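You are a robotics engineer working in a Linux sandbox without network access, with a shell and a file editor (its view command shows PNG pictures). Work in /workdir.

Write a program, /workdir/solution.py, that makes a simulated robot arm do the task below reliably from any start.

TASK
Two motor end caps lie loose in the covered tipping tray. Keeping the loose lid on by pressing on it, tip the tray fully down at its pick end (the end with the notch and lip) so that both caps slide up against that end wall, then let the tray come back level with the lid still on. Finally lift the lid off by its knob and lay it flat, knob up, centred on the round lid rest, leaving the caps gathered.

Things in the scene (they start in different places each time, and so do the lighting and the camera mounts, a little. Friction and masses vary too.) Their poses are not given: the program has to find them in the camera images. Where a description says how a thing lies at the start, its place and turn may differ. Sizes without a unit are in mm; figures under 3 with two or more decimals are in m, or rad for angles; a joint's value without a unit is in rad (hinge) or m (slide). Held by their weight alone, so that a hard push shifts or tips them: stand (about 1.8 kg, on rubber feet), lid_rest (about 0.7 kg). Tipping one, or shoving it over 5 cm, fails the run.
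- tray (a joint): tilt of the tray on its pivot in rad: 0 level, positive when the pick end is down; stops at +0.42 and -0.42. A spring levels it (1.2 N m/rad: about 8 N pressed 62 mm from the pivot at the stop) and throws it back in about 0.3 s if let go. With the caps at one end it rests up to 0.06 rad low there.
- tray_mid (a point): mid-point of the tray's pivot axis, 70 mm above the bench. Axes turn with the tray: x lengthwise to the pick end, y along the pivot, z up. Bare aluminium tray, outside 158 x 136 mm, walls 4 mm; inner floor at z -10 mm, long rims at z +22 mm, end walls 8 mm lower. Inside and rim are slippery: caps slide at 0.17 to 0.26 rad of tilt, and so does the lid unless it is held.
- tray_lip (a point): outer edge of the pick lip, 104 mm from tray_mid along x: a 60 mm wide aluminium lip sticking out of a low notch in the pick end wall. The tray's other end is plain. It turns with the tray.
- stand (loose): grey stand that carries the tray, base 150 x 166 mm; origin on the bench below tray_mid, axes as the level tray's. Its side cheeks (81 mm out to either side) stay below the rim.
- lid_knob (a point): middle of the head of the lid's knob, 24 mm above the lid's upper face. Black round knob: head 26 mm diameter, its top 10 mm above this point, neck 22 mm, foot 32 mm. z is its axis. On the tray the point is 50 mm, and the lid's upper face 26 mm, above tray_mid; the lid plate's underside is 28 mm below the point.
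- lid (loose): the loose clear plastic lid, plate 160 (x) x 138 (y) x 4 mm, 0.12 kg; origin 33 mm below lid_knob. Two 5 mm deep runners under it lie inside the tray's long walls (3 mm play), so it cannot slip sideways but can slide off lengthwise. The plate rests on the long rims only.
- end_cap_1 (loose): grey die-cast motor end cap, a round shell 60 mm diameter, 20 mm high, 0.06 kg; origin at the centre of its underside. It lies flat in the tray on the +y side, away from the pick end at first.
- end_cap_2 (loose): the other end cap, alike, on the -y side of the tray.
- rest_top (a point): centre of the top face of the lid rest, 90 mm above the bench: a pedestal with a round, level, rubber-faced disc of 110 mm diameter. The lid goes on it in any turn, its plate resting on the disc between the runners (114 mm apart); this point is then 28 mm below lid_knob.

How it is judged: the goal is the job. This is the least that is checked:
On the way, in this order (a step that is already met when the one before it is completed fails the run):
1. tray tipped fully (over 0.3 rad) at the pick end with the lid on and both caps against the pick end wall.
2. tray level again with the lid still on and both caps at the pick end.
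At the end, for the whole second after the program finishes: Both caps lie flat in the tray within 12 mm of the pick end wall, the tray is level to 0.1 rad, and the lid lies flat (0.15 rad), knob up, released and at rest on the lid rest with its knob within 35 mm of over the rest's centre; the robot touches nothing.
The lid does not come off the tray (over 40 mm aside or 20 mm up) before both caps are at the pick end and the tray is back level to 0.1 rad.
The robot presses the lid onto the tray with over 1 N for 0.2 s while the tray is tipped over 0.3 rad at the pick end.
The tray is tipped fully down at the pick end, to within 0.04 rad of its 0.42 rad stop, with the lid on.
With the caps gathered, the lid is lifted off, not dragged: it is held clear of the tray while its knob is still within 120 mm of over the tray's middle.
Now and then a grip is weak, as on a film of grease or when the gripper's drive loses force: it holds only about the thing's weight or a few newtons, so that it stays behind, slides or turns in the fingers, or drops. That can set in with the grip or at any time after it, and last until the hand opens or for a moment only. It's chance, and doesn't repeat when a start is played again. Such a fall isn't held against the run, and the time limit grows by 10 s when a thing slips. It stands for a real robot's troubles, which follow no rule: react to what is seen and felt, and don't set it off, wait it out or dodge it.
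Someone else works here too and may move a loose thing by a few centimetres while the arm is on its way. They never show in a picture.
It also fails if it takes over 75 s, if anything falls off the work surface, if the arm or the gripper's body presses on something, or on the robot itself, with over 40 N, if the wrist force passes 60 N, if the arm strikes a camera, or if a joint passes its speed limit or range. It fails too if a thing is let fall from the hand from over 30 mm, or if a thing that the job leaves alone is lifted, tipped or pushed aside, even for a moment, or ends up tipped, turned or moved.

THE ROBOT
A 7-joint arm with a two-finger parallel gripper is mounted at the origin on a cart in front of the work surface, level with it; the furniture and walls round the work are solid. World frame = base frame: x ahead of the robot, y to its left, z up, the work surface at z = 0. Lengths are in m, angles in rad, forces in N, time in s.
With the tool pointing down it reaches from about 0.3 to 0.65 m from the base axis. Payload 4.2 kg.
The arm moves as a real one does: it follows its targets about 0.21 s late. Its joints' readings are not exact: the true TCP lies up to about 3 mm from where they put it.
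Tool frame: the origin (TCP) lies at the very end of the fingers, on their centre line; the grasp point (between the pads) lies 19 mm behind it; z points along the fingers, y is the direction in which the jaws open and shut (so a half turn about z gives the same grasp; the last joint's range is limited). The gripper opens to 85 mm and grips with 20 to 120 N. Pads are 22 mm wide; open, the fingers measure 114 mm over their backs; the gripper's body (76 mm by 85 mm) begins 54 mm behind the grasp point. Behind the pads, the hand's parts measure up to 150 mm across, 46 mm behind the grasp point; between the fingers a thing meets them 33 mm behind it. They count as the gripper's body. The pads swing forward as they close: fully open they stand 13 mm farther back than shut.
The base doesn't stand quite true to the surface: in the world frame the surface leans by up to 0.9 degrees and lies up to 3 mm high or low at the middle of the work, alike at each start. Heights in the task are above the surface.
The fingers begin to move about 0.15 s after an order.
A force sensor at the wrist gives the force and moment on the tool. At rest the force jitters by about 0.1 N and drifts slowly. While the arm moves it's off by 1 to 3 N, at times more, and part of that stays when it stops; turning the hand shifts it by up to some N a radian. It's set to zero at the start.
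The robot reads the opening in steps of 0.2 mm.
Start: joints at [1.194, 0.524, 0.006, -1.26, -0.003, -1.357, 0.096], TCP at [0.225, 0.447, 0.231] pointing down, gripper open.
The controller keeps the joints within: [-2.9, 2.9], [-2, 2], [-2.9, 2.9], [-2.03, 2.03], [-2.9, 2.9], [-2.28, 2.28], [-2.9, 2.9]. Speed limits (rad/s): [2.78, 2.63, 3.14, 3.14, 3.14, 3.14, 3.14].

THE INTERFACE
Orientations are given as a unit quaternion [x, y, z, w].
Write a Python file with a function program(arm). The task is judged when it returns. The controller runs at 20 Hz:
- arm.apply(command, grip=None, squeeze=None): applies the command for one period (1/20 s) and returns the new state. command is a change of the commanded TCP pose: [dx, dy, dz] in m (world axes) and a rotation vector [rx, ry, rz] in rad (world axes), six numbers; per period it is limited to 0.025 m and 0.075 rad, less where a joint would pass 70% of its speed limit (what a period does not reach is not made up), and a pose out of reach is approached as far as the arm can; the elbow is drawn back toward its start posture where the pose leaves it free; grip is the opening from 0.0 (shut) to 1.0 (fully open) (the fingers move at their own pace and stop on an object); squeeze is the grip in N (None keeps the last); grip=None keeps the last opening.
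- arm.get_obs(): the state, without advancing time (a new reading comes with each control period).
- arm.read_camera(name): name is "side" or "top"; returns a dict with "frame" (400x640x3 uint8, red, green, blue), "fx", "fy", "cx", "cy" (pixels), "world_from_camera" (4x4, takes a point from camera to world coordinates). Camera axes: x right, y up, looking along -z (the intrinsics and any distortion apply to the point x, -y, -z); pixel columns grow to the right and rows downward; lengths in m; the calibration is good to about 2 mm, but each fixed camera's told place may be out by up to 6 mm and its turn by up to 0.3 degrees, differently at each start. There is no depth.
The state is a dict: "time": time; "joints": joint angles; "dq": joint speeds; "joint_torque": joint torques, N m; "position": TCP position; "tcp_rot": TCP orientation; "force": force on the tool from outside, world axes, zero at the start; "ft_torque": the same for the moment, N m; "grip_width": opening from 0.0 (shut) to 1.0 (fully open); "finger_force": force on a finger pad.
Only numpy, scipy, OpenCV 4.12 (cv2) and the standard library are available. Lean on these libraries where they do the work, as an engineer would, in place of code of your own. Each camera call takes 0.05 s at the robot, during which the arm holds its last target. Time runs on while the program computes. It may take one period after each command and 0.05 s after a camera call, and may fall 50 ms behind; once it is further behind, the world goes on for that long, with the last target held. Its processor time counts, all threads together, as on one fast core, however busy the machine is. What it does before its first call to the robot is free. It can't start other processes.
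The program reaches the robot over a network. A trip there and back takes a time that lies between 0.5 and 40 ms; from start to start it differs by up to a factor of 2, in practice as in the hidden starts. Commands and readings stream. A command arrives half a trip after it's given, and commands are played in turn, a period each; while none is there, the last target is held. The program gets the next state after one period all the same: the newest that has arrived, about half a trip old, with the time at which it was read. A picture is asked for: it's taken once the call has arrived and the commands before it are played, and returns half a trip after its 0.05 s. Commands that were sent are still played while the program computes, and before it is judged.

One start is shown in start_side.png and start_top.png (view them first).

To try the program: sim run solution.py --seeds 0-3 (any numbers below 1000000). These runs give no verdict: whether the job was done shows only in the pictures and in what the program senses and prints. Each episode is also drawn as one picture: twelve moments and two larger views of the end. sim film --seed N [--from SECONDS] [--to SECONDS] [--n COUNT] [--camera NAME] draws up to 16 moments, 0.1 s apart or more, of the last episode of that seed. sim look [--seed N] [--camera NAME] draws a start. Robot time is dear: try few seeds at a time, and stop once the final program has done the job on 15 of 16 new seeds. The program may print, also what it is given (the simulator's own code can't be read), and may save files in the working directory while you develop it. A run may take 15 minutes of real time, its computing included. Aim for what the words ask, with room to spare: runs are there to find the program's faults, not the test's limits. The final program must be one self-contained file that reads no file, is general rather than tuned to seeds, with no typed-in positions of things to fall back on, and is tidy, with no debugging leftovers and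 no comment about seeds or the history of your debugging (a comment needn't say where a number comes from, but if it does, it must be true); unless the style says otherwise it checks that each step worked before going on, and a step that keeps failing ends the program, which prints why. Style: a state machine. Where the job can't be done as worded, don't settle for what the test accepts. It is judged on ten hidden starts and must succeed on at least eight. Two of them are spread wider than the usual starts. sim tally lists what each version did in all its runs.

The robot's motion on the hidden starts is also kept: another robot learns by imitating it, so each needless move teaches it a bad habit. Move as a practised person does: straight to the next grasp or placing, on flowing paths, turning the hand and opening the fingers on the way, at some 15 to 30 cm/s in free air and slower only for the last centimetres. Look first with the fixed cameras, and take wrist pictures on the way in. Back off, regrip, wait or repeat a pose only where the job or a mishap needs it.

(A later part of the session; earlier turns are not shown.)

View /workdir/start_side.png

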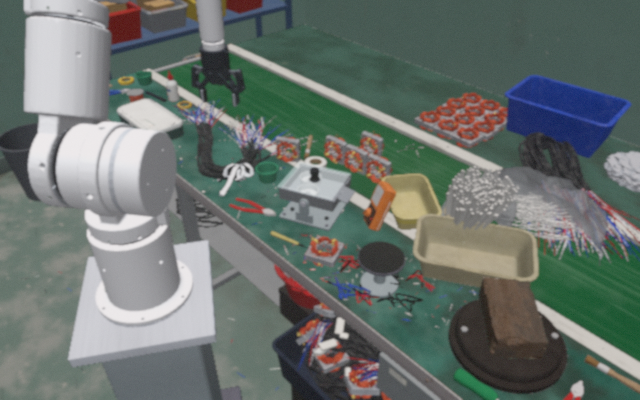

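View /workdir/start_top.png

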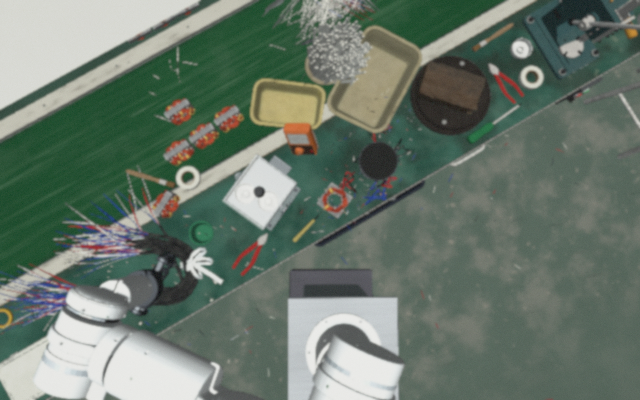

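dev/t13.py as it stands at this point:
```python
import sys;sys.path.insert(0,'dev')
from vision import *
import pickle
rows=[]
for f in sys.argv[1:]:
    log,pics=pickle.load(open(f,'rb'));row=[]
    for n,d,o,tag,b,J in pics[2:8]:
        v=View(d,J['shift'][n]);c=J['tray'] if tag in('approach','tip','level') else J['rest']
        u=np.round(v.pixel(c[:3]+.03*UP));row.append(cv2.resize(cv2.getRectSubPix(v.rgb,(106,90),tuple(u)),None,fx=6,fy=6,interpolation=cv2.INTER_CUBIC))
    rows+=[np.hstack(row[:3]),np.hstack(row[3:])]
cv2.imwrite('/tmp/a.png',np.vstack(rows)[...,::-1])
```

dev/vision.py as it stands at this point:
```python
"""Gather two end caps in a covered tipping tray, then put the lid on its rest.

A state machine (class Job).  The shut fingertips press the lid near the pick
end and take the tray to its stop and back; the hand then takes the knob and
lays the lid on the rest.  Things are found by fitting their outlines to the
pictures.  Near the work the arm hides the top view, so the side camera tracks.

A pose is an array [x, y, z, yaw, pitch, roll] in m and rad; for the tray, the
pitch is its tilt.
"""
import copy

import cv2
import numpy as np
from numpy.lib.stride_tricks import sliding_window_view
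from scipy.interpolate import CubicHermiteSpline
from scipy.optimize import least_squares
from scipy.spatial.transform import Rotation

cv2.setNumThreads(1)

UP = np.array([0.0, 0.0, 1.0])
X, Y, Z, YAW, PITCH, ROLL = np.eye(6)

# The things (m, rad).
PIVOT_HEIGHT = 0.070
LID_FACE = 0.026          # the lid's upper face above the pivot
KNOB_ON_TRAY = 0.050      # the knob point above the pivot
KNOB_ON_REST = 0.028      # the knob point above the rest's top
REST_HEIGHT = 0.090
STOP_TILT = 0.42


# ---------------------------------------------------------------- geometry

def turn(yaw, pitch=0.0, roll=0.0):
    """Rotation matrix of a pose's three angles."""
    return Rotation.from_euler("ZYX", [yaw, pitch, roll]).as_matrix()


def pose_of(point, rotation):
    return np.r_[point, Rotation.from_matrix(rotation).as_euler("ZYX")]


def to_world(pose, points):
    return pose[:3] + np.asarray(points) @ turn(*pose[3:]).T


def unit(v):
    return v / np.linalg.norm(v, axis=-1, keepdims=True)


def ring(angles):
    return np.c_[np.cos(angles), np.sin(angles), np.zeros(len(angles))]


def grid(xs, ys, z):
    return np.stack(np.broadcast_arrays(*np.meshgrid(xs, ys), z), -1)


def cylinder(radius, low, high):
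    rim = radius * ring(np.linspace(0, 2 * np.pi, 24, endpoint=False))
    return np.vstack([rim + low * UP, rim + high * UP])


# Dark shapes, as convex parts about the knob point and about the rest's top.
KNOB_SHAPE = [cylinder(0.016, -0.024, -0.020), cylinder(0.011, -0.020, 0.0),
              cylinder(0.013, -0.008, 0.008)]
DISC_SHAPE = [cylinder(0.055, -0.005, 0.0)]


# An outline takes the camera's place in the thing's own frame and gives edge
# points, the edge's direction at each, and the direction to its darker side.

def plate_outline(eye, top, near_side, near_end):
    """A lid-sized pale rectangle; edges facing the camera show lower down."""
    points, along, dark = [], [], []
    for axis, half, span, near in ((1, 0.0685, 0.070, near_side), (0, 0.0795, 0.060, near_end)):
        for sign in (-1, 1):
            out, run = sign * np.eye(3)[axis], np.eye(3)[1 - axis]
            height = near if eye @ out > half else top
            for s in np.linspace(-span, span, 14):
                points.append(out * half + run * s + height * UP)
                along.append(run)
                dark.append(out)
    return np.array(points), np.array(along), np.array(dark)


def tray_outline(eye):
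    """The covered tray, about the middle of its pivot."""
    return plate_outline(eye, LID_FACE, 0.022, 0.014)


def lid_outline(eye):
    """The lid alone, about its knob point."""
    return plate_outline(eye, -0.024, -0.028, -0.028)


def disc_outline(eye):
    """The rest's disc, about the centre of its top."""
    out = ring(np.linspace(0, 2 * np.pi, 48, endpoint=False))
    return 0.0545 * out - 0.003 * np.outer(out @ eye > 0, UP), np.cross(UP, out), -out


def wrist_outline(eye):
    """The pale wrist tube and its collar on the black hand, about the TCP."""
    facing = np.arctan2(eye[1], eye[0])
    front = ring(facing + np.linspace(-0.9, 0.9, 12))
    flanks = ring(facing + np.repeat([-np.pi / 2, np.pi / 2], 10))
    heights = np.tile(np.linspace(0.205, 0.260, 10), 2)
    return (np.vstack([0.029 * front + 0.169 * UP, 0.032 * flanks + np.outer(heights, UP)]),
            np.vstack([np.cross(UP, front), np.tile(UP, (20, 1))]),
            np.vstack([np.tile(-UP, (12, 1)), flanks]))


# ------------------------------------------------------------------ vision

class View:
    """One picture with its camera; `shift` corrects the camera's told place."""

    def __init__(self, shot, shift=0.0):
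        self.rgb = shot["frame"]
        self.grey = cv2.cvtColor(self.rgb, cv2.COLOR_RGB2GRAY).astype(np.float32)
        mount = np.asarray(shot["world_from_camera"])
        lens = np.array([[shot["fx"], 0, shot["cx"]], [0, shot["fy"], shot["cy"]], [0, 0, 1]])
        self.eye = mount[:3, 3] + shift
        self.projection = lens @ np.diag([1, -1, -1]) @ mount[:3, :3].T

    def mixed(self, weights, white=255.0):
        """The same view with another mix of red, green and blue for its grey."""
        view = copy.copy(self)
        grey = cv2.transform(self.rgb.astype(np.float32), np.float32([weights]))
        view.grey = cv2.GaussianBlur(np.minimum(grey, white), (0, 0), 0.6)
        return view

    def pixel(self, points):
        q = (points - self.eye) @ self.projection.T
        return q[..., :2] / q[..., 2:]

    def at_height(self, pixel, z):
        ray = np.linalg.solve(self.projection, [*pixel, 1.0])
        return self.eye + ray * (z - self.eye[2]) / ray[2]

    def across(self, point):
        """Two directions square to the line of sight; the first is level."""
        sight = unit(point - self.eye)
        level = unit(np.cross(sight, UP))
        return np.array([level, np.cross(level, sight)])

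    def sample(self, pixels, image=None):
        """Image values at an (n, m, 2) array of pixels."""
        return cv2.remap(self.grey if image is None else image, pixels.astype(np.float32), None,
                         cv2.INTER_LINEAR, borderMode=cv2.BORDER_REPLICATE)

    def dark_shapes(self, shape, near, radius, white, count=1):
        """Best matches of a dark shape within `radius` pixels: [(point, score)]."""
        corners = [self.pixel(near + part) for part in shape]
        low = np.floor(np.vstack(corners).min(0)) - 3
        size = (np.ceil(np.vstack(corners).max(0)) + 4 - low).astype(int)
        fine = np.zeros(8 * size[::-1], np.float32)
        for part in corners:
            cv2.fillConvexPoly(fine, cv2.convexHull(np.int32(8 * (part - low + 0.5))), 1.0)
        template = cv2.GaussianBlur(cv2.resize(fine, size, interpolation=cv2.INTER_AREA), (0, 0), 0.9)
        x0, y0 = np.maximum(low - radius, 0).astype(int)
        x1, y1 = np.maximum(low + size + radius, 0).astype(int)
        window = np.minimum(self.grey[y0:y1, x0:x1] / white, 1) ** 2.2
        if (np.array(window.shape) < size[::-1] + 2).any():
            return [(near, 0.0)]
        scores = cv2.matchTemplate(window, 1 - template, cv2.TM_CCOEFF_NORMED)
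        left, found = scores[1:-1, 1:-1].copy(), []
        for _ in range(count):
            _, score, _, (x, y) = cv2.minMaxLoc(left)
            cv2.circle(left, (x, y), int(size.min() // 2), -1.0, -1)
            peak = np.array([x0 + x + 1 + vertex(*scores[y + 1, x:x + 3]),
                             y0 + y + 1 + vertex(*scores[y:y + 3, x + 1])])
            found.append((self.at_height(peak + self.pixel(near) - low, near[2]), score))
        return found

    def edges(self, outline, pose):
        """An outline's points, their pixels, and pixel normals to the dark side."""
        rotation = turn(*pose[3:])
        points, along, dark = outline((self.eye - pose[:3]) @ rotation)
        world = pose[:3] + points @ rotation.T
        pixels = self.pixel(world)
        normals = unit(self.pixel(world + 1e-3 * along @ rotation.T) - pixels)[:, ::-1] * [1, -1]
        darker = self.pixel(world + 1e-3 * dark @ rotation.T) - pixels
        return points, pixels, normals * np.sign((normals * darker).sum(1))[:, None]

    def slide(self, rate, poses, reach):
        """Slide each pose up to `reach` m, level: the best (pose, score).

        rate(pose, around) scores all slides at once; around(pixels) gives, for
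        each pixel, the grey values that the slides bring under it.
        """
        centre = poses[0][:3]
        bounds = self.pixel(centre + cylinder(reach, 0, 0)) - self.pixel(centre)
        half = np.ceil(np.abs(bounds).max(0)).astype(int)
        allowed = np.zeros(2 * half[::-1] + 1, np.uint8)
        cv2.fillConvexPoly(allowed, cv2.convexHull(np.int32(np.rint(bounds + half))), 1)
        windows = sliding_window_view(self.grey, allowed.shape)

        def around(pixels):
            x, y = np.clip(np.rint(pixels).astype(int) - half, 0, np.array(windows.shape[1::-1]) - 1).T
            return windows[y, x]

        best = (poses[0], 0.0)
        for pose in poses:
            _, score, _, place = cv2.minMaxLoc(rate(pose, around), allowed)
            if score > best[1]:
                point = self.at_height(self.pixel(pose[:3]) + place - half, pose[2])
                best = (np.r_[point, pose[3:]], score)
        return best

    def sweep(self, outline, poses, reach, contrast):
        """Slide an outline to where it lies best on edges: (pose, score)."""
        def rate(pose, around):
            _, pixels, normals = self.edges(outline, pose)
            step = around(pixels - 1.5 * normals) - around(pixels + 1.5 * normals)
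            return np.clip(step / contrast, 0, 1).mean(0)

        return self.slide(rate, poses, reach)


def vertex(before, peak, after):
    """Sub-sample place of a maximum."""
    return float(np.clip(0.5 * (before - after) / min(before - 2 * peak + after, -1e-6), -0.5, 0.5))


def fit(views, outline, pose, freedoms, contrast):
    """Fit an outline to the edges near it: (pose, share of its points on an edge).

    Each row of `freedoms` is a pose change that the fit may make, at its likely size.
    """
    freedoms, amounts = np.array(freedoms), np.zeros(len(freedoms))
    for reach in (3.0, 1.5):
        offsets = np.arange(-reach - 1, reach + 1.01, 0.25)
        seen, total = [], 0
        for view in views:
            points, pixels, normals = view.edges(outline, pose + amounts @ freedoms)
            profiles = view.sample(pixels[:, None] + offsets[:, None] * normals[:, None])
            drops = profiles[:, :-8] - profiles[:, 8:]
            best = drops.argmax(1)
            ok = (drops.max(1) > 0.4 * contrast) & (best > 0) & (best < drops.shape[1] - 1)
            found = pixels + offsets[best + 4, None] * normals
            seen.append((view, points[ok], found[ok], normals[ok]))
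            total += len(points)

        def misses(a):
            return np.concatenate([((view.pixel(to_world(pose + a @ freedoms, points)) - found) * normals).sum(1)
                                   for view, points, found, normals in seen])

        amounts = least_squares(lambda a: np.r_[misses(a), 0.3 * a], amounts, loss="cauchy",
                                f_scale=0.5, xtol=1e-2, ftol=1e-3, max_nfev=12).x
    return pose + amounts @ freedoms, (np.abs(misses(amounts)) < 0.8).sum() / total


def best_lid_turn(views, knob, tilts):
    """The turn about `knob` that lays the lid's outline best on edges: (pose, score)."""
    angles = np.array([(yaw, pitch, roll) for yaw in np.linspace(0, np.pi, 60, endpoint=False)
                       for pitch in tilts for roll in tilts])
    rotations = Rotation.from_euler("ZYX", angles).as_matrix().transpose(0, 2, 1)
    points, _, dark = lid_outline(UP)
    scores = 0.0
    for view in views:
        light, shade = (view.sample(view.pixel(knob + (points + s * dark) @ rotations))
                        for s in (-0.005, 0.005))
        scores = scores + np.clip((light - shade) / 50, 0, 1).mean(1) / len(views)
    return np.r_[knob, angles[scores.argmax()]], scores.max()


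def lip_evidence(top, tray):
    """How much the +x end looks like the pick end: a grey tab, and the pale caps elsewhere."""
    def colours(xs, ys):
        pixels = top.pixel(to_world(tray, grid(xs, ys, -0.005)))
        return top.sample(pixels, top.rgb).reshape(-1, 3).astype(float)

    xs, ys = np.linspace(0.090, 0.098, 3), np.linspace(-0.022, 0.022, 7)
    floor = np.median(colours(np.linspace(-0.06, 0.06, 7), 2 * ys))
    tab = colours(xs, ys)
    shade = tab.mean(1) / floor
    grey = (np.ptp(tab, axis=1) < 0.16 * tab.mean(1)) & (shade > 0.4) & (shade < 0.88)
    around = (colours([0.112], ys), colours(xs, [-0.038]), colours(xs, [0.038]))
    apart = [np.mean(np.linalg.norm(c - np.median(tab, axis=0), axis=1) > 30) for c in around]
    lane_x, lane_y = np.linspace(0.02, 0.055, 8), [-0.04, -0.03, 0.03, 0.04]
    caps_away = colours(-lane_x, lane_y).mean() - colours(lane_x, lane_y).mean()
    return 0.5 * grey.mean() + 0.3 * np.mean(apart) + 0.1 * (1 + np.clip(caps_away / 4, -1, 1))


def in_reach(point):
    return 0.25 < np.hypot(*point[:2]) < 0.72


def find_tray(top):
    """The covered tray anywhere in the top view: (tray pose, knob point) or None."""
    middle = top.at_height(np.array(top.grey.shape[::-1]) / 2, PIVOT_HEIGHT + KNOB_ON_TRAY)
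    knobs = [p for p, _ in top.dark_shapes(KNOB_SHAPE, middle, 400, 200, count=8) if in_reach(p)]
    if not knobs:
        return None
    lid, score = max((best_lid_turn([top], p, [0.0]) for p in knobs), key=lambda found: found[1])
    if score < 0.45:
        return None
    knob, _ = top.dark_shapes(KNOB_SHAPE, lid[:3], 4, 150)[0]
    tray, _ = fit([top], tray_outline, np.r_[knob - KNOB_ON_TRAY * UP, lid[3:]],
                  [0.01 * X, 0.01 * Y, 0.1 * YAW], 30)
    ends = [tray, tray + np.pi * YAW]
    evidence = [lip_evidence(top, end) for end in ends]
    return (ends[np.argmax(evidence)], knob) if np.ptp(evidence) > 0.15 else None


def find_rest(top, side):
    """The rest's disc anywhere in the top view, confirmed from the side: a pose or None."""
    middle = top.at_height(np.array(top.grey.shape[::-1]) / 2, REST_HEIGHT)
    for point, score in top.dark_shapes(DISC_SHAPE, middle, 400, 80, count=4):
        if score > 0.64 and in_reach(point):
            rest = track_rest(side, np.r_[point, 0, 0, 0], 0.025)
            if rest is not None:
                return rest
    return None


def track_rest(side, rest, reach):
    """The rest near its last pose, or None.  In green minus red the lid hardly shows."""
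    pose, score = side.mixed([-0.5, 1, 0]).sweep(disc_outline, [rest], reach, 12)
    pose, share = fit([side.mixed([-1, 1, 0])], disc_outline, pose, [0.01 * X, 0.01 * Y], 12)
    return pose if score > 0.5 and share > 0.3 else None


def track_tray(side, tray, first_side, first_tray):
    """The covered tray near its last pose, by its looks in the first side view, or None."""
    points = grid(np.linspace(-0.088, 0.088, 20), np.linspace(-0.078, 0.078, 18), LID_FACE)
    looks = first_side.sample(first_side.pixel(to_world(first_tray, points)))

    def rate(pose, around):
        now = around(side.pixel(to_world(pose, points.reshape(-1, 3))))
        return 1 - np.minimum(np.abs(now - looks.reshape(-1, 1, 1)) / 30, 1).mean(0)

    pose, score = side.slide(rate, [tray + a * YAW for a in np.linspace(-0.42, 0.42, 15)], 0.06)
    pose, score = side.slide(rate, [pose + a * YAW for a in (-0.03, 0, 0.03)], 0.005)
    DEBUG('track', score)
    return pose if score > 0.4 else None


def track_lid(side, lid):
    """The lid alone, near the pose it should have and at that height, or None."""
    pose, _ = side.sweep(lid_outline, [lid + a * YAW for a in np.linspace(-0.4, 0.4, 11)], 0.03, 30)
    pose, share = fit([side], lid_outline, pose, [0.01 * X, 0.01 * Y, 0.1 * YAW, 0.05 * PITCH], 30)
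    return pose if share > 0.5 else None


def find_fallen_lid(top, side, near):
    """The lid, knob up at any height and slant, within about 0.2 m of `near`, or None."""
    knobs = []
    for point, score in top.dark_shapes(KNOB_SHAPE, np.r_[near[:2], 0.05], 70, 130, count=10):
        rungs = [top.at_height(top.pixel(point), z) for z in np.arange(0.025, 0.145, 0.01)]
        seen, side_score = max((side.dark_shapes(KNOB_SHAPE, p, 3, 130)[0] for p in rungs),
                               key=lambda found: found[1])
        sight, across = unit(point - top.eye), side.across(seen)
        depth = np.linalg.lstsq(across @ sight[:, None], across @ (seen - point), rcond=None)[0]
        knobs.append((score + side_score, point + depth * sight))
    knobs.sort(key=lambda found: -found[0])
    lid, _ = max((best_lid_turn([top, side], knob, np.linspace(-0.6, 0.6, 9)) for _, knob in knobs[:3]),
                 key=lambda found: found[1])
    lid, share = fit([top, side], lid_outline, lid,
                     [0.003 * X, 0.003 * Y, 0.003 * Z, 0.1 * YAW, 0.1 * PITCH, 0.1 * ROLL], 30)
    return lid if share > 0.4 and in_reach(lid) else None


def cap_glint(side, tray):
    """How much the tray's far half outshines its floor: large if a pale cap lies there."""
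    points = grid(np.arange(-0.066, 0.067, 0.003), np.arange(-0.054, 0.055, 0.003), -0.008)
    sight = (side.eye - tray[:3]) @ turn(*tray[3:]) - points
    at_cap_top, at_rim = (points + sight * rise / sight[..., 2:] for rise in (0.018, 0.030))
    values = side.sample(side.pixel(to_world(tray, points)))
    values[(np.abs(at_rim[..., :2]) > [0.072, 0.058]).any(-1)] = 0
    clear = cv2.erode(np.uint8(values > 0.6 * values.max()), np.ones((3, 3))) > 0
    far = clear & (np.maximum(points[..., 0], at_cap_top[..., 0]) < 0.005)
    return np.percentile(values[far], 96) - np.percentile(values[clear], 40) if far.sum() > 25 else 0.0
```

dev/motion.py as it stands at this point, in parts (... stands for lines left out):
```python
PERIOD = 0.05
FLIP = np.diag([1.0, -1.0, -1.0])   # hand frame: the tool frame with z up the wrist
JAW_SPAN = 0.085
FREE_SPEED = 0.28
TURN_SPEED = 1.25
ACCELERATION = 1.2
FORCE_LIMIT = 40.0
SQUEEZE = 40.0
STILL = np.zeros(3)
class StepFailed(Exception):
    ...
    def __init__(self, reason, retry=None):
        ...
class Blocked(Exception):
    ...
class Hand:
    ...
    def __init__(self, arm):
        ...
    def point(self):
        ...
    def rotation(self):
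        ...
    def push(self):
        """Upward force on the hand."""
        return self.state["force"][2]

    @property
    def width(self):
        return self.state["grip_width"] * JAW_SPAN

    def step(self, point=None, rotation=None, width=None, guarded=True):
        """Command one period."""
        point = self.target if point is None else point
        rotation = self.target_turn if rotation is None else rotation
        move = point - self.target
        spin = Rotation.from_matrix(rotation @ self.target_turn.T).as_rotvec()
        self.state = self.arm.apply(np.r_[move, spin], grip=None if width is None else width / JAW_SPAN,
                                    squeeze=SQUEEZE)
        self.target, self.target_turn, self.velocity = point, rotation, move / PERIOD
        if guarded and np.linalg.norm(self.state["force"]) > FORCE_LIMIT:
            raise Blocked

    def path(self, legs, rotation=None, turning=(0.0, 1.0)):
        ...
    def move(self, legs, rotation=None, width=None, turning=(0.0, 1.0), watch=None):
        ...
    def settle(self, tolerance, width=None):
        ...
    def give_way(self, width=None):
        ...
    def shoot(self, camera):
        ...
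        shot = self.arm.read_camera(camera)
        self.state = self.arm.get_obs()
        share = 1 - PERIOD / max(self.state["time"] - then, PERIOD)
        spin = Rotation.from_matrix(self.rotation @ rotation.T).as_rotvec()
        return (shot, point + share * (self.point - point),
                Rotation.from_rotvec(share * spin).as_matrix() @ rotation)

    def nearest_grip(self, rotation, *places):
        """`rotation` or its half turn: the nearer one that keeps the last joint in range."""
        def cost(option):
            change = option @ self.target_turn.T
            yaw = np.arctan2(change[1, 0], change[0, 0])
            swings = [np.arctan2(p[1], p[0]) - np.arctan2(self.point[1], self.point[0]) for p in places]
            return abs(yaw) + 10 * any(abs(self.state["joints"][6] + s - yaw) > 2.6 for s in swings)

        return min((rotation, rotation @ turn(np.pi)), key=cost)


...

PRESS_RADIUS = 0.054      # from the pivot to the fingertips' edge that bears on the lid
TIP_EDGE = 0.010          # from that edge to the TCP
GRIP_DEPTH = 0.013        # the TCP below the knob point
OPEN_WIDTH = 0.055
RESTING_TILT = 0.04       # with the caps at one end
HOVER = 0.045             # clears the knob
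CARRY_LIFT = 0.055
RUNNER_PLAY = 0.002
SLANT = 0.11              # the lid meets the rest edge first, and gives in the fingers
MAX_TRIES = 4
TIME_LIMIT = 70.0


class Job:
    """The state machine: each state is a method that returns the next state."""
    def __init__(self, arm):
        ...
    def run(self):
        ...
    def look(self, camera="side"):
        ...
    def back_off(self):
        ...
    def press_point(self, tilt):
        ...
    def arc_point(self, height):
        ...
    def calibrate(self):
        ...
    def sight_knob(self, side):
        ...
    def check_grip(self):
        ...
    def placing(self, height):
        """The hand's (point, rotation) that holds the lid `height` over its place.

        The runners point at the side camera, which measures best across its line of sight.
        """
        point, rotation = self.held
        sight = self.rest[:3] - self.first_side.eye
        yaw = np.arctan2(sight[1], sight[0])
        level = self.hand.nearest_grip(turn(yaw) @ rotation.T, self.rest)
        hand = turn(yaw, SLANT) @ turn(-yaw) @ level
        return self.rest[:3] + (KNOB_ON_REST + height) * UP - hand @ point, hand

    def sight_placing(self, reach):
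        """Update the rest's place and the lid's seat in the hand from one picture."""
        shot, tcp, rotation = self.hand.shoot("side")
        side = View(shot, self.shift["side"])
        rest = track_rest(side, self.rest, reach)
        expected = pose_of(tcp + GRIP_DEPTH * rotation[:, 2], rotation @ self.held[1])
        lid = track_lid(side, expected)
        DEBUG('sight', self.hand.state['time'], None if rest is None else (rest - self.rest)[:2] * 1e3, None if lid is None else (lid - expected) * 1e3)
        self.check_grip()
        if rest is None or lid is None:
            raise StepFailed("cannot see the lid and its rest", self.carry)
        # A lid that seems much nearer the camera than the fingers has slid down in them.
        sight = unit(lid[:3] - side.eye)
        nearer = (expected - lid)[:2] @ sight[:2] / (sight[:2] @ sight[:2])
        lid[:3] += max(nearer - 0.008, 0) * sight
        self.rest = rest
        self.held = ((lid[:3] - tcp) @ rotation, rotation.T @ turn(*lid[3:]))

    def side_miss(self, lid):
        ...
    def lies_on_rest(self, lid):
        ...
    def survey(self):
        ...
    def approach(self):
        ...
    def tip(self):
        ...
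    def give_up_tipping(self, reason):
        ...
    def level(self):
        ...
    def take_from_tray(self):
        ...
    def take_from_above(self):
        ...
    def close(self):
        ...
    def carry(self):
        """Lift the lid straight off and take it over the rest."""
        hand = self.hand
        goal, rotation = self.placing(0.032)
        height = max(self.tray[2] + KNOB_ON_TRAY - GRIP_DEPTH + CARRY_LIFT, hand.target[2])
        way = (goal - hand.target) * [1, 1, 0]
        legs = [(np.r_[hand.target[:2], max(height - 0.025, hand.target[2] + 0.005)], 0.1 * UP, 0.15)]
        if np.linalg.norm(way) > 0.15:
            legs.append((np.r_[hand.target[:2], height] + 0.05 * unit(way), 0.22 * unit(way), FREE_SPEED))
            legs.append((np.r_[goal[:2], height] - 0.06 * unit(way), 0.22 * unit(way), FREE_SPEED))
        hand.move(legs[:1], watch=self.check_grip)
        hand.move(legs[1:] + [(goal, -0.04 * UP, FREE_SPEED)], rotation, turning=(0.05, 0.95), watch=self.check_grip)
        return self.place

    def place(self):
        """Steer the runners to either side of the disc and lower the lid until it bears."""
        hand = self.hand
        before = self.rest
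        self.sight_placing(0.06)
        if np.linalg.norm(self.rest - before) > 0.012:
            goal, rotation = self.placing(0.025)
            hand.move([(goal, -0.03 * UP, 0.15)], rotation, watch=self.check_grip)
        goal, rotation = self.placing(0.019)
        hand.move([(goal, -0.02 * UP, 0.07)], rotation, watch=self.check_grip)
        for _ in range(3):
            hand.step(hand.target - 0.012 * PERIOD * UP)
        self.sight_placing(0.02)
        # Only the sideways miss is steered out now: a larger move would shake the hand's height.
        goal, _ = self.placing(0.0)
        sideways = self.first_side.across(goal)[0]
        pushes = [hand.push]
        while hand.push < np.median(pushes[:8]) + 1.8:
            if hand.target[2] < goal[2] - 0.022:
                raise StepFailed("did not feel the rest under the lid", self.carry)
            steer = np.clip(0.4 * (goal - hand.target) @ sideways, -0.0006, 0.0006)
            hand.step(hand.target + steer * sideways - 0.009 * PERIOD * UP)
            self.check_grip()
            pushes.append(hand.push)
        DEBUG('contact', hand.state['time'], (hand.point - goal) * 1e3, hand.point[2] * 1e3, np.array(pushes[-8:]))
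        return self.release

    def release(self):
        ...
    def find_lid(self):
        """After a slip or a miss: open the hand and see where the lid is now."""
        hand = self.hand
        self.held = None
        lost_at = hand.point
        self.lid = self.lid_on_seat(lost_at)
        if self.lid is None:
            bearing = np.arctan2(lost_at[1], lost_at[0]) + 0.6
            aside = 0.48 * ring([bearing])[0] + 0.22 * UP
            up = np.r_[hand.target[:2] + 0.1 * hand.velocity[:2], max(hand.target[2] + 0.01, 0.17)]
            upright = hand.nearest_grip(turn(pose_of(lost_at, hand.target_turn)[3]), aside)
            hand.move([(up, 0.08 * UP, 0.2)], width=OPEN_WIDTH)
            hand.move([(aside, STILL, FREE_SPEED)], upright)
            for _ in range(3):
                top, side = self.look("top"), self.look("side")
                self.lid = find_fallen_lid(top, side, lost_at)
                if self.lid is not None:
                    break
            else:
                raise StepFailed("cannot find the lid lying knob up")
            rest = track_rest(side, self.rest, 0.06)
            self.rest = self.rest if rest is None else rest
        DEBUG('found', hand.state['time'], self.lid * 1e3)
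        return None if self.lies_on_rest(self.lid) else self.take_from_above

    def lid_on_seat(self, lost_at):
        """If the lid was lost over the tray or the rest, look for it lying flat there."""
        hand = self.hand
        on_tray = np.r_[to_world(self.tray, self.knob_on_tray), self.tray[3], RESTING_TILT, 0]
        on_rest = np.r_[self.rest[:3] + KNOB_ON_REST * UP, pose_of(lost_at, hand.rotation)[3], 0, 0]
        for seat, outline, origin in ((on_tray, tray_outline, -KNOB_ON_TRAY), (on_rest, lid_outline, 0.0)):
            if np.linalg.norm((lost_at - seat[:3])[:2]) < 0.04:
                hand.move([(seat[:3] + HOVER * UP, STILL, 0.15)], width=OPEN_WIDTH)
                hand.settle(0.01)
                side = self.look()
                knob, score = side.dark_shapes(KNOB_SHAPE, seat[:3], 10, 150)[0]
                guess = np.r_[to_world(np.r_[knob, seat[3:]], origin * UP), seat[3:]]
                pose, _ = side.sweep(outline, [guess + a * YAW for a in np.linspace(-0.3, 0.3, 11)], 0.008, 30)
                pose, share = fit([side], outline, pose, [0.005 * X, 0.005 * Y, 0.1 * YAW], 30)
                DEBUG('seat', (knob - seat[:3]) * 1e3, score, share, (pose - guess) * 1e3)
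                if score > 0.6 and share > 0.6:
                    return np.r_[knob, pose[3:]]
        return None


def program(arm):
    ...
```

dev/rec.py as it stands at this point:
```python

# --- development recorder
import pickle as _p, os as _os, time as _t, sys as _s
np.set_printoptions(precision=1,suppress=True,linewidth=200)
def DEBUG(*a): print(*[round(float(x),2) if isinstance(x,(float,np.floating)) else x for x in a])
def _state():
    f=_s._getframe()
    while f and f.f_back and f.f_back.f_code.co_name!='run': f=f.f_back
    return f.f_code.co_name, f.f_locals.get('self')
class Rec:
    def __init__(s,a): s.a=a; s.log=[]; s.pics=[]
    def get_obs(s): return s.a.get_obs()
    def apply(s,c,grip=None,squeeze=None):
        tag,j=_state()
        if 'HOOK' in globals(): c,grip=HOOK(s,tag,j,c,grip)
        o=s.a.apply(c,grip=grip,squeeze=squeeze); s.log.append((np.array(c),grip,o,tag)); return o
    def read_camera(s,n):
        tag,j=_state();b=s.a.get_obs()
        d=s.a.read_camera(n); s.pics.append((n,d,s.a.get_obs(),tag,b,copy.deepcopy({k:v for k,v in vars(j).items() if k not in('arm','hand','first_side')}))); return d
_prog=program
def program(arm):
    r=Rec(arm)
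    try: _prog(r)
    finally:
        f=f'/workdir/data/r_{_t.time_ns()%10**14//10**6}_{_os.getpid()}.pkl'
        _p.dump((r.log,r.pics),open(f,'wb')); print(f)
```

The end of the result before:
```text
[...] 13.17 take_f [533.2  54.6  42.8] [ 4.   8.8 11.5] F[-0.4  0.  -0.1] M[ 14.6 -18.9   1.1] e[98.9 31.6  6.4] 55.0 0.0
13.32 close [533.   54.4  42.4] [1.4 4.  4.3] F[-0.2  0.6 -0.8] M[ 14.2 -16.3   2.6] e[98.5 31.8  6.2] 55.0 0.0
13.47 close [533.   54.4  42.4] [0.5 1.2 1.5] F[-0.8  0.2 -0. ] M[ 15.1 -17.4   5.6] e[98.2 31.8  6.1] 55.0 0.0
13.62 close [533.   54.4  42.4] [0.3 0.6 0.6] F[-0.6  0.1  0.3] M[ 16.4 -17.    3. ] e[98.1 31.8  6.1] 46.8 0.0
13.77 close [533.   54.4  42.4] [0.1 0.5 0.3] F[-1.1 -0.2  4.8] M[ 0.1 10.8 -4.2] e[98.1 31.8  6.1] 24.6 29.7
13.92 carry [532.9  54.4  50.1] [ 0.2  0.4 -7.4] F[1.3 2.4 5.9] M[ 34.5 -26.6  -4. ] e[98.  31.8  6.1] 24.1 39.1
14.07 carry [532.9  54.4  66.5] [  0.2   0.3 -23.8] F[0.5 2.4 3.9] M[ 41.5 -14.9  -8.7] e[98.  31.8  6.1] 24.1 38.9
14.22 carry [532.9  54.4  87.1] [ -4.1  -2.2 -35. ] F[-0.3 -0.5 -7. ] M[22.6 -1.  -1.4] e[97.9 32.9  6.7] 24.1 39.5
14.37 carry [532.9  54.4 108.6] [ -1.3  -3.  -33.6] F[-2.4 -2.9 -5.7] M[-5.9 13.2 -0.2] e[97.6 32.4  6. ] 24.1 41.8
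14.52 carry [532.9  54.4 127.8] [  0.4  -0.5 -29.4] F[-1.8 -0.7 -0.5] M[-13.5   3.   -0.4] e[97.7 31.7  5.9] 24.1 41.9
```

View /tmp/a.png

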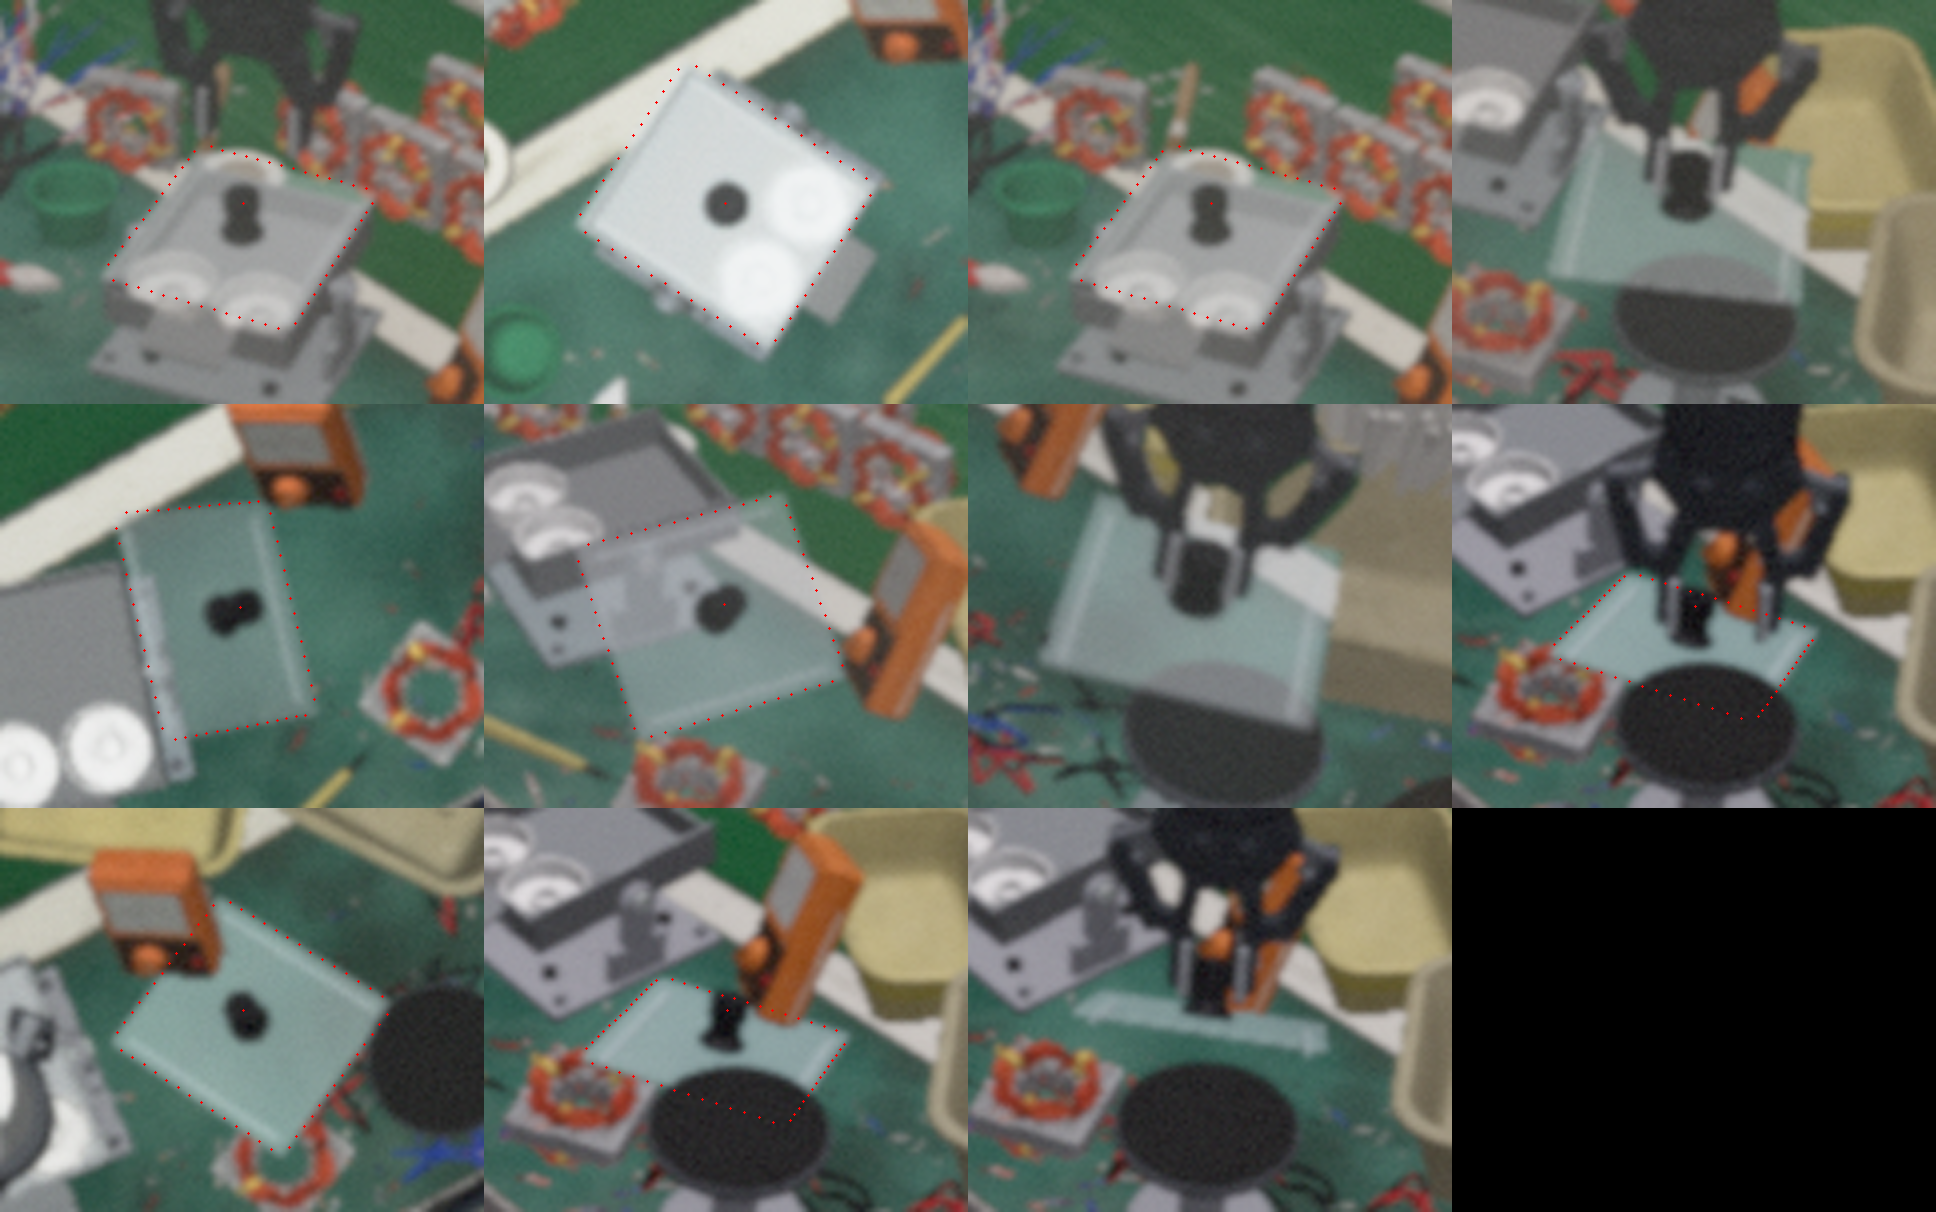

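```bash
cd /workdir; cat > dev/t16.py <<'E'
import sys;sys.path.insert(0,'dev')
from vision import *
import pickle,glob
d=pickle.load(open(sorted(glob.glob('data/cap*'))[4],'rb'));t,s=View(d['top']),View(d['side'])
rows=[]
for z in(.07,.09,.11,.13,.15):
    g=grid(np.arange(.52,.80,.00075),np.arange(.2,-.25,-.00075),z)
    a,b=[v.sample(v.pixel(g),v.rgb) for v in(t,s)]
    for im in(a,b):
        cv2.putText(im,f'z={z}',(5,15),0,.5,(255,255,0))
        for x in np.arange(.55,.8,.05):
            for y in np.arange(-.2,.2,.05):cv2.circle(im,(int((x-.52)/.00075),int((.2-y)/.00075)),2,(0,255,255),-1)
    rows.append(np.vstack([a,b]))
cv2.imwrite('/tmp/a.png',np.hstack(rows)[...,::-1])
E
python3 dev/t16.py
```

View /tmp/a.png

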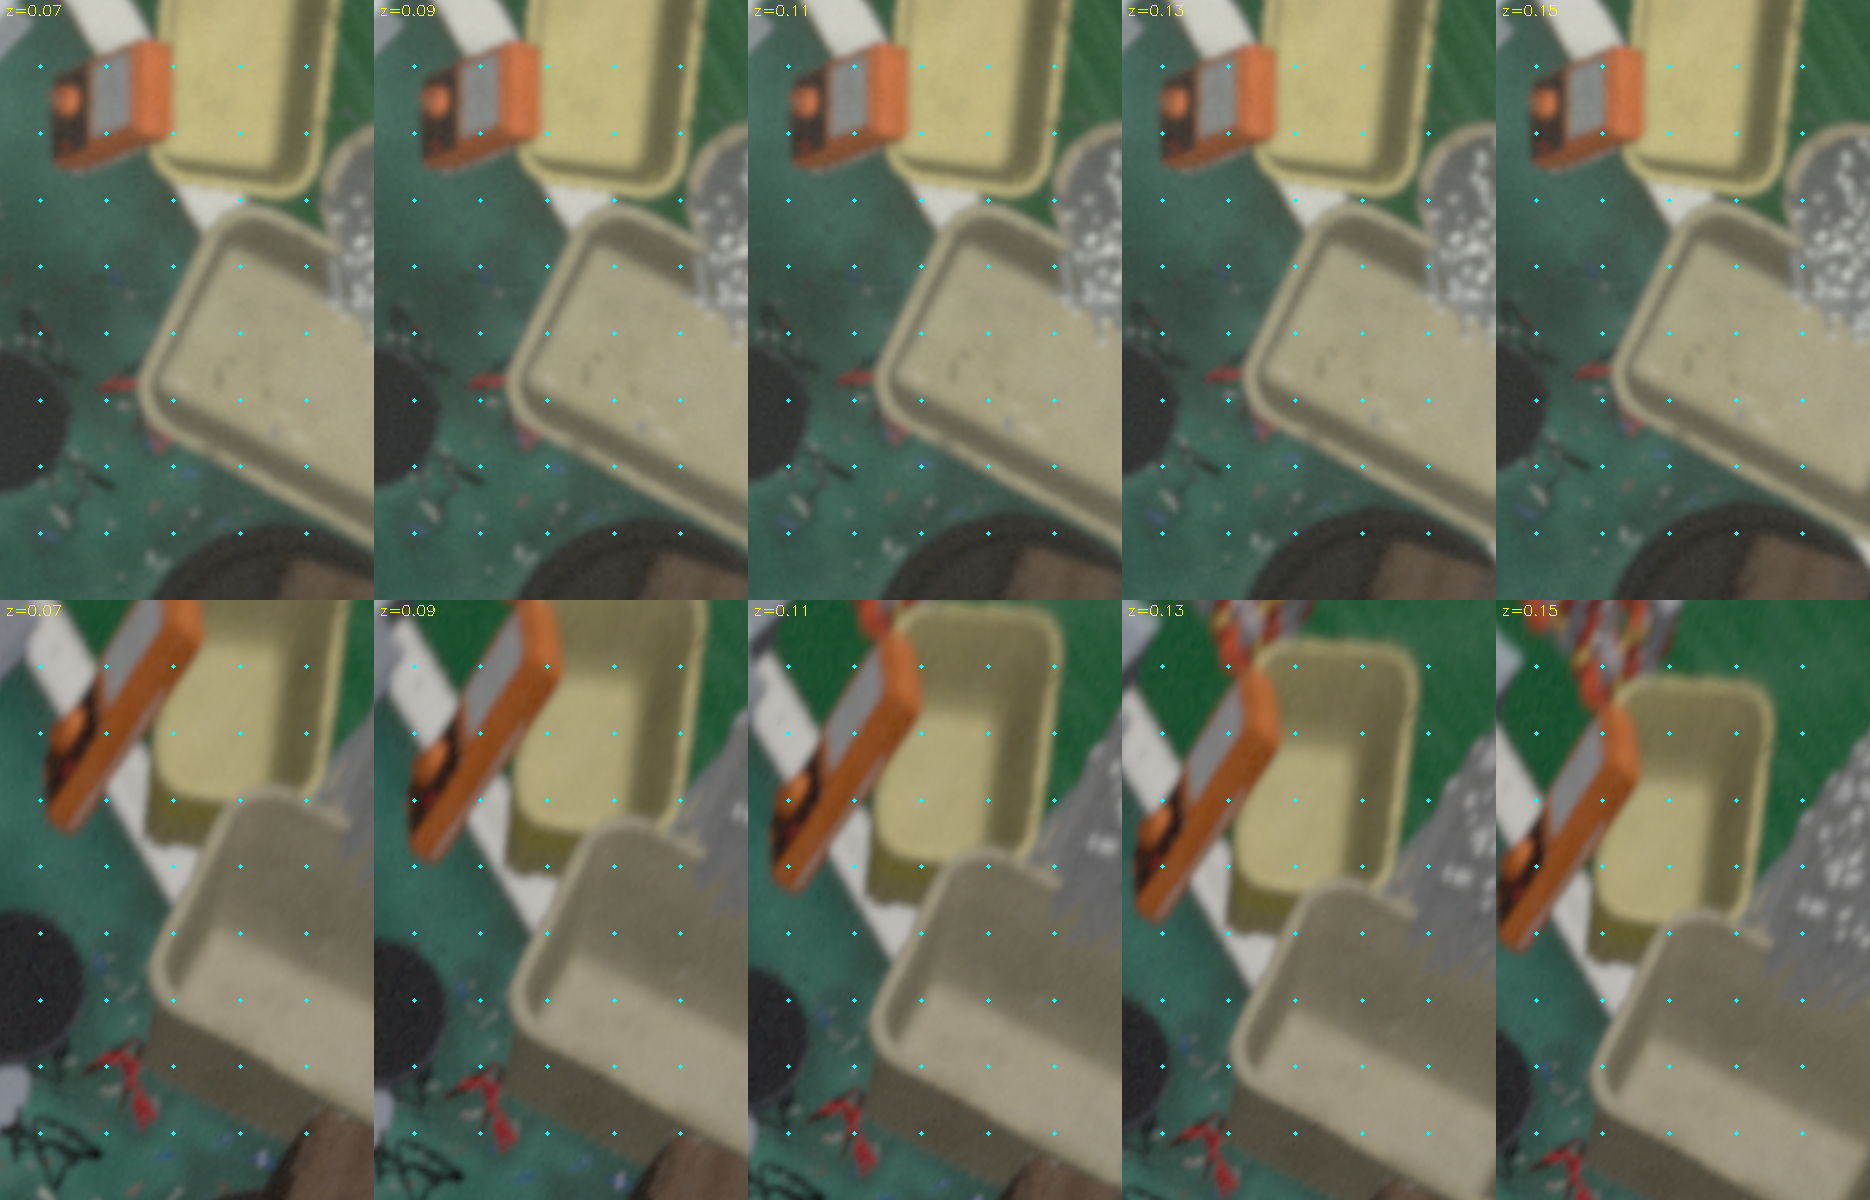

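```bash
cd /workdir; python3 - <<'E'
s=open('dev/vision.py').read()
def rep(a,b,new):
    global s
    i=s.index(a);j=s.index(b,i) if b else len(s);s=s[:i]+new+s[j:]
rep("def track_lid(","def find_fallen_lid",'''def track_lid(side, lid):
    """The lid alone, near the pose it should have and at that height, or None."""
    freedoms = [0.01 * X, 0.01 * Y, 0.1 * YAW, 0.05 * PITCH]
    pose, _ = side.sweep(lid_outline, [lid + a * YAW for a in np.linspace(-0.4, 0.4, 11)], 0.03, 30)
    pose, share = fit([side], lid_outline, pose, freedoms, 30)
    if share > 0.55:
        return pose
    turns = [lid + a * YAW + b * PITCH
             for a in np.linspace(-1.5, 1.5, 31) for b in np.linspace(-0.75, 0.75, 11)]
    pose, _ = side.sweep(lid_outline, turns, 0.02, 30)
    pose, share = fit([side], lid_outline, pose, freedoms, 30)
    return pose if share > 0.45 else None


''')
open('dev/vision.py','w').write(s)

s=open('dev/motion.py').read()
s=s.replace("CARRY_LIFT = 0.055","CARRY_LIFT = 0.07").replace("SLANT = 0.11 ","SLANT = -0.11").replace("nearer - 0.008","nearer - 0.006")
rep("    def nearest_grip","# -------",'''    def nearest_grip(self, rotation, place, axis=None):
        """`rotation` or its half turn about `axis` (by default its own z), for use at `place`.

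        The one needing less turn is taken, if it keeps the last joint in range.
        """
        swing = np.arctan2(place[1], place[0]) - np.arctan2(self.point[1], self.point[0])

        def cost(option):
            change = option @ self.target_turn.T
            yaw = np.arctan2(change[1, 0], change[0, 0])
            return abs(yaw) + 10 * (abs(self.state["joints"][6] + swing - yaw) > 2.6)

        half = Rotation.from_rotvec(np.pi * (rotation[:, 2] if axis is None else axis)).as_matrix()
        return min((rotation, half @ rotation), key=cost)


''')
s=s.replace("turn(yaw) @ rotation.T, self.rest)","turn(yaw) @ rotation.T, self.rest, UP)")
rep("        height = max(self.tray[2] + KNOB","        way = ",'''        overhang = 0.08 * np.linalg.norm((hand.target_turn @ self.held[1])[:2, 2])
        height = max(self.tray[2] + KNOB_ON_TRAY - GRIP_DEPTH + CARRY_LIFT + overhang, hand.target[2])
''')
rep("        legs = [(np.r_[hand.target[:2], max(height - 0.025","        return self.place",'''        lifted = np.r_[hand.target[:2], max(height - 0.03, hand.target[2] + 0.005)]
        legs = [(goal, -0.04 * UP, FREE_SPEED)]
        if np.linalg.norm(way) > 0.15:
            ahead = unit(way)
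            legs = [(np.r_[lifted[:2], height] + 0.05 * ahead, 0.22 * ahead, FREE_SPEED),
                    (np.r_[goal[:2], height] - 0.06 * ahead, 0.22 * ahead, FREE_SPEED)] + legs
        hand.move([(lifted, 0.12 * UP, 0.17)], watch=self.check_grip)
        hand.move(legs, rotation, turning=(0.05, 0.95), watch=self.check_grip)
''')
rep("        before = self.rest\n","        goal, rotation = self.placing(0.019)",'''        for _ in range(3):
            before = self.rest
            self.sight_placing(0.06)
            goal, rotation = self.placing(0.028)
            turned = hand.angle_to(rotation) > 0.15
            if turned or np.linalg.norm(self.rest - before) > 0.012:
                hand.move([(goal, -0.03 * UP, 0.15)], rotation, watch=self.check_grip)
            if not turned:
                break
''')
s=s.replace('''        goal, _ = self.placing(0.0)
        sideways = self.first_side.across(goal)[0]
''','''        goal, rotation = self.placing(0.0)
        sideways = self.first_side.across(goal)[0]
        miss = goal - hand.target
        if hand.angle_to(rotation) > 0.15 or abs(miss @ sideways) > 0.008 or np.linalg.norm(miss[:2]) > 0.018:
            raise StepFailed("the lid or the rest shifted", self.carry)
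''')
s=s.replace('''    def step(self''','''    def angle_to(self, rotation):
        return Rotation.from_matrix(rotation @ self.target_turn.T).magnitude()

    def step(self''')
rep("        for seat, outline, origin in","def program",'''        for seat in (on_tray, on_rest):
            if np.linalg.norm((lost_at - seat[:3])[:2]) < 0.04:
                hand.move([(seat[:3] + HOVER * UP, STILL, 0.15)], width=OPEN_WIDTH)
                hand.settle(0.01)
                side = self.look()
                knob, score = side.dark_shapes(KNOB_SHAPE, seat[:3], 8, 150)[0]
                DEBUG('seat', (knob - seat[:3]) * 1e3, score)
                if score > 0.75 and np.linalg.norm(knob - seat[:3]) < 0.02:
                    found = np.r_[knob, seat[3:]]
                    return found if seat is on_tray else track_lid(side, found)
        return None


''')
open('dev/motion.py','w').write(s)
E
cat > dev/t17.py <<'E'
import sys;sys.path.insert(0,'dev')
from vision import *
import pickle,time
np.set_printoptions(precision=1,suppress=True,linewidth=220)
log,pics=pickle.load(open('data/r_21297128_2754.pkl','rb'))
for n,d,o,tag,b,J in pics:
    if tag=='place':
        R=Rotation.from_quat(o['tcp_rot']).as_matrix()@np.diag([1,-1,-1]);e=pose_of((.3*o['position']+.7*b['position'])+.013*R[:,2],R);t=time.time()
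        l=track_lid(View(d,J['shift'][n]),e);print(None if l is None else (l-e)*1e3,time.time()-t)
E
python3 dev/t17.py;  mv data/r_* data/old
(cat dev/vision.py dev/motion.py dev/rec.py dev/hook_drop.py; echo "MODES={41:'lift',36:'mid',22:'mid',35:'edge'}") > dev/x.py; sim run dev/x.py --seeds 10,12,14,15 | grep -v -e track -e printed -e survey -e calib -e '  stop ' -e 'approach ' -e level -e '  knob'
```

```text
None 0.173964262008667
[ -0.9  -4.4   0.  -62.5 484.8   0. ] 0.15653181076049805
[ -0.6  -2.8   0.  -30.4 441.5   0. ] 0.17799758911132812
[ -0.8  -2.3  -0.  -27.5 405.5   0. ] 0.16334939002990723
seed 10: ran (15.56 s)
  peaks (forces smoothed over 0.04 s; joint_speed as a share of its limit): {'wrist_N': 26.66, 'joint_speed': 0.28}
    close 6.77 24.14 39.21 [-0.2 -0.4 -0.7]
    DROP lift 6.7667
    carry: the lid slipped out of the fingers; going on with find_lid
    seat [-1.5 -2.7  0. ] 0.97
    found 8.15 [ 457.1  246.   117.8 4114.1   40.     0. ]
    close 9.45 24.14 38.56 [-0.2 -1.  10.9]
    sight 11.18 [-0.3 -1.5] [ -0.2  -7.3   0.    1.9 -25.4   0. ]
    sight 11.61 [-0.5 -1.1] [-0.6 -5.6 -0.  -0.7 33.2  0. ]
    contact 13.26 [0.5 1.5 5.7] 111.54 [-0.5 -0.5 -0.9 -1.  -0.8 -0.5  0.4  0.6]
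    final 14.24 [0.3 0.8 0.  0.  0.  0. ]
    final (array([   2. ,    4.9,   28. , 1199.6,    9.9,    0. ]), np.float64(0.08673997137223459))
    Done: the tray was tipped to its stop and the lid lies on its rest.
    /workdir/data/r_21425053_2923.pkl
seed 12: ran (27.02 s, 0.54 s of it while the program computed)
  peaks (forces smoothed over 0.04 s; joint_speed as a share of its limit): {'wrist_N': 26.75, 'joint_speed': 0.53}
    close 6.92 24.39 38.26 [-3.3  2.3 17.3]
    DROP mid 8.025
    carry: the lid slipped out of the fingers; going on with find_lid
    seat [-15.7  -0.4   0. ] 0.38
    found 11.12 [534.3  68.2  50.5 439.5 296.7 -36.2]
    close 13.9 24.14 45.55 [ 0.9  5.  13.8]
    carry: the lid slipped out of the fingers; going on with find_lid
    found 16.52 [532.7  68.   49.6 439.5 283.2 -20.8]
    close 19.81 24.14 38.88 [ 0.9 -0.3  5.3]
    sight 22.03 [1.  2.7] [ -1.3  -6.8  -0.    8.3 532.7   0. ]
    sight 22.89 [ 0.1 -0.7] [-2.8 -7.2 -0.  -3.2 65.   0. ]
    sight 23.32 [-0.  -0.1] [ -1.4  -4.3  -0.   -9.1 -74.4   0. ]
    contact 24.72 [ 0.3  0.4 11.7] 119.01 [-1.1 -1.  -0.8 -0.8 -0.8 -0.4  0.   0.8]
    final 25.7 [-0.2  0.9 -0.   0.   0.   0. ]
    final (array([   3.8,    5.4,   28. , 1207.4,   17.8,    0. ]), np.float64(1.602212662640646))
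    Done: the tray was tipped to its stop and the lid lies on its rest.
    /workdir/data/r_21477893_2922.pkl
seed 14: ran (22.18 s, 0.23 s of it while the program computed)
  peaks (forces smoothed over 0.04 s; joint_speed as a share of its limit): {'wrist_N': 19.09, 'joint_speed': 0.5}
    close 6.82 24.14 38.99 [-1.   0.2  2.9]
    carry: the lid slipped out of the fingers; going on with find_lid
    seat [-3.3 -0.5 -0. ] 0.91
    found 7.95 [ 456.1  269.8  116.7 2243.5   40.     0. ]
    close 9.25 24.14 38.58 [-0.3  1.6 11.2]
    DROP mid 10.4
    carry: the lid slipped out of the fingers; going on with find_lid
    found 13.25 [ 522.    30.8   56.1 2012.    23.1  394.6]
    close 16.23 24.14 39.23 [ 0.1 -0.  -1.4]
    sight 18.66 [0.5 0.3] [-0.8 -2.2 -0.   6.  58.   0. ]
    sight 19.14 [-0.1  0.1] [-0.5 -0.5  0.  11.  28.4  0. ]
    contact 19.89 [ 0.9  1.8 13.1] 118.34 [-1.7 -1.5 -0.8 -0.9 -0.7 -0.2 -0.   0.7]
    final 20.88 [ 0.1 -0.   0.   0.   0.   0. ]
    final (array([   5.8,   13.1,   28. , 1120.6,   26.7,    0. ]), np.float64(0.45669578268631916))
    Done: the tray was tipped to its stop and the lid lies on its rest.
    /workdir/data/r_21461330_2924.pkl
seed 15: ran (19.27 s, 0.23 s of it while the program computed)
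  peaks (forces smoothed over 0.04 s; joint_speed as a share of its limit): {'wrist_N': 26.95, 'joint_speed': 0.45}
    close 6.42 24.14 38.66 [-1.9  2.1 11.3]
    DROP edge 7.0667
    carry: the lid slipped out of the fingers; going on with find_lid
    found 9.93 [469.7 118.8  67.2 337.8  -7.9 752.3]
    close 13.12 24.14 38.54 [ 1.5 -1.7 15.8]
    sight 15.7 [0.8 0.3] [-1.4  3.1 -0.  -6.  37.6  0. ]
    sight 16.18 [-0.7 -0.4] [-1.6  0.6 -0.   6.5 16.7  0. ]
    contact 16.98 [-0.7 -1.9 12.4] 117.54 [-0.7 -0.3 -0.6 -0.5 -0.   0.3  0.2  1.6]
    final 17.96 [ 0.4 -0.2  0.   0.   0.   0. ]
    final (array([   2.4,    8.6,   28. , 1199.9,   11.7,    0. ]), np.float64(0.9123233399558546))
    Done: the tray was tipped to its stop and the lid lies on its rest.
    /workdir/data/r_21444117_2926.pkl
seed 10 drawn, picture: /workdir/pics/film_45_10.png
seed 12 drawn, picture: /workdir/pics/film_45_12.png
seed 14 drawn, picture: /workdir/pics/film_45_14.png
seed 15 drawn, picture: /workdir/pics/film_45_15.png
4 run
```

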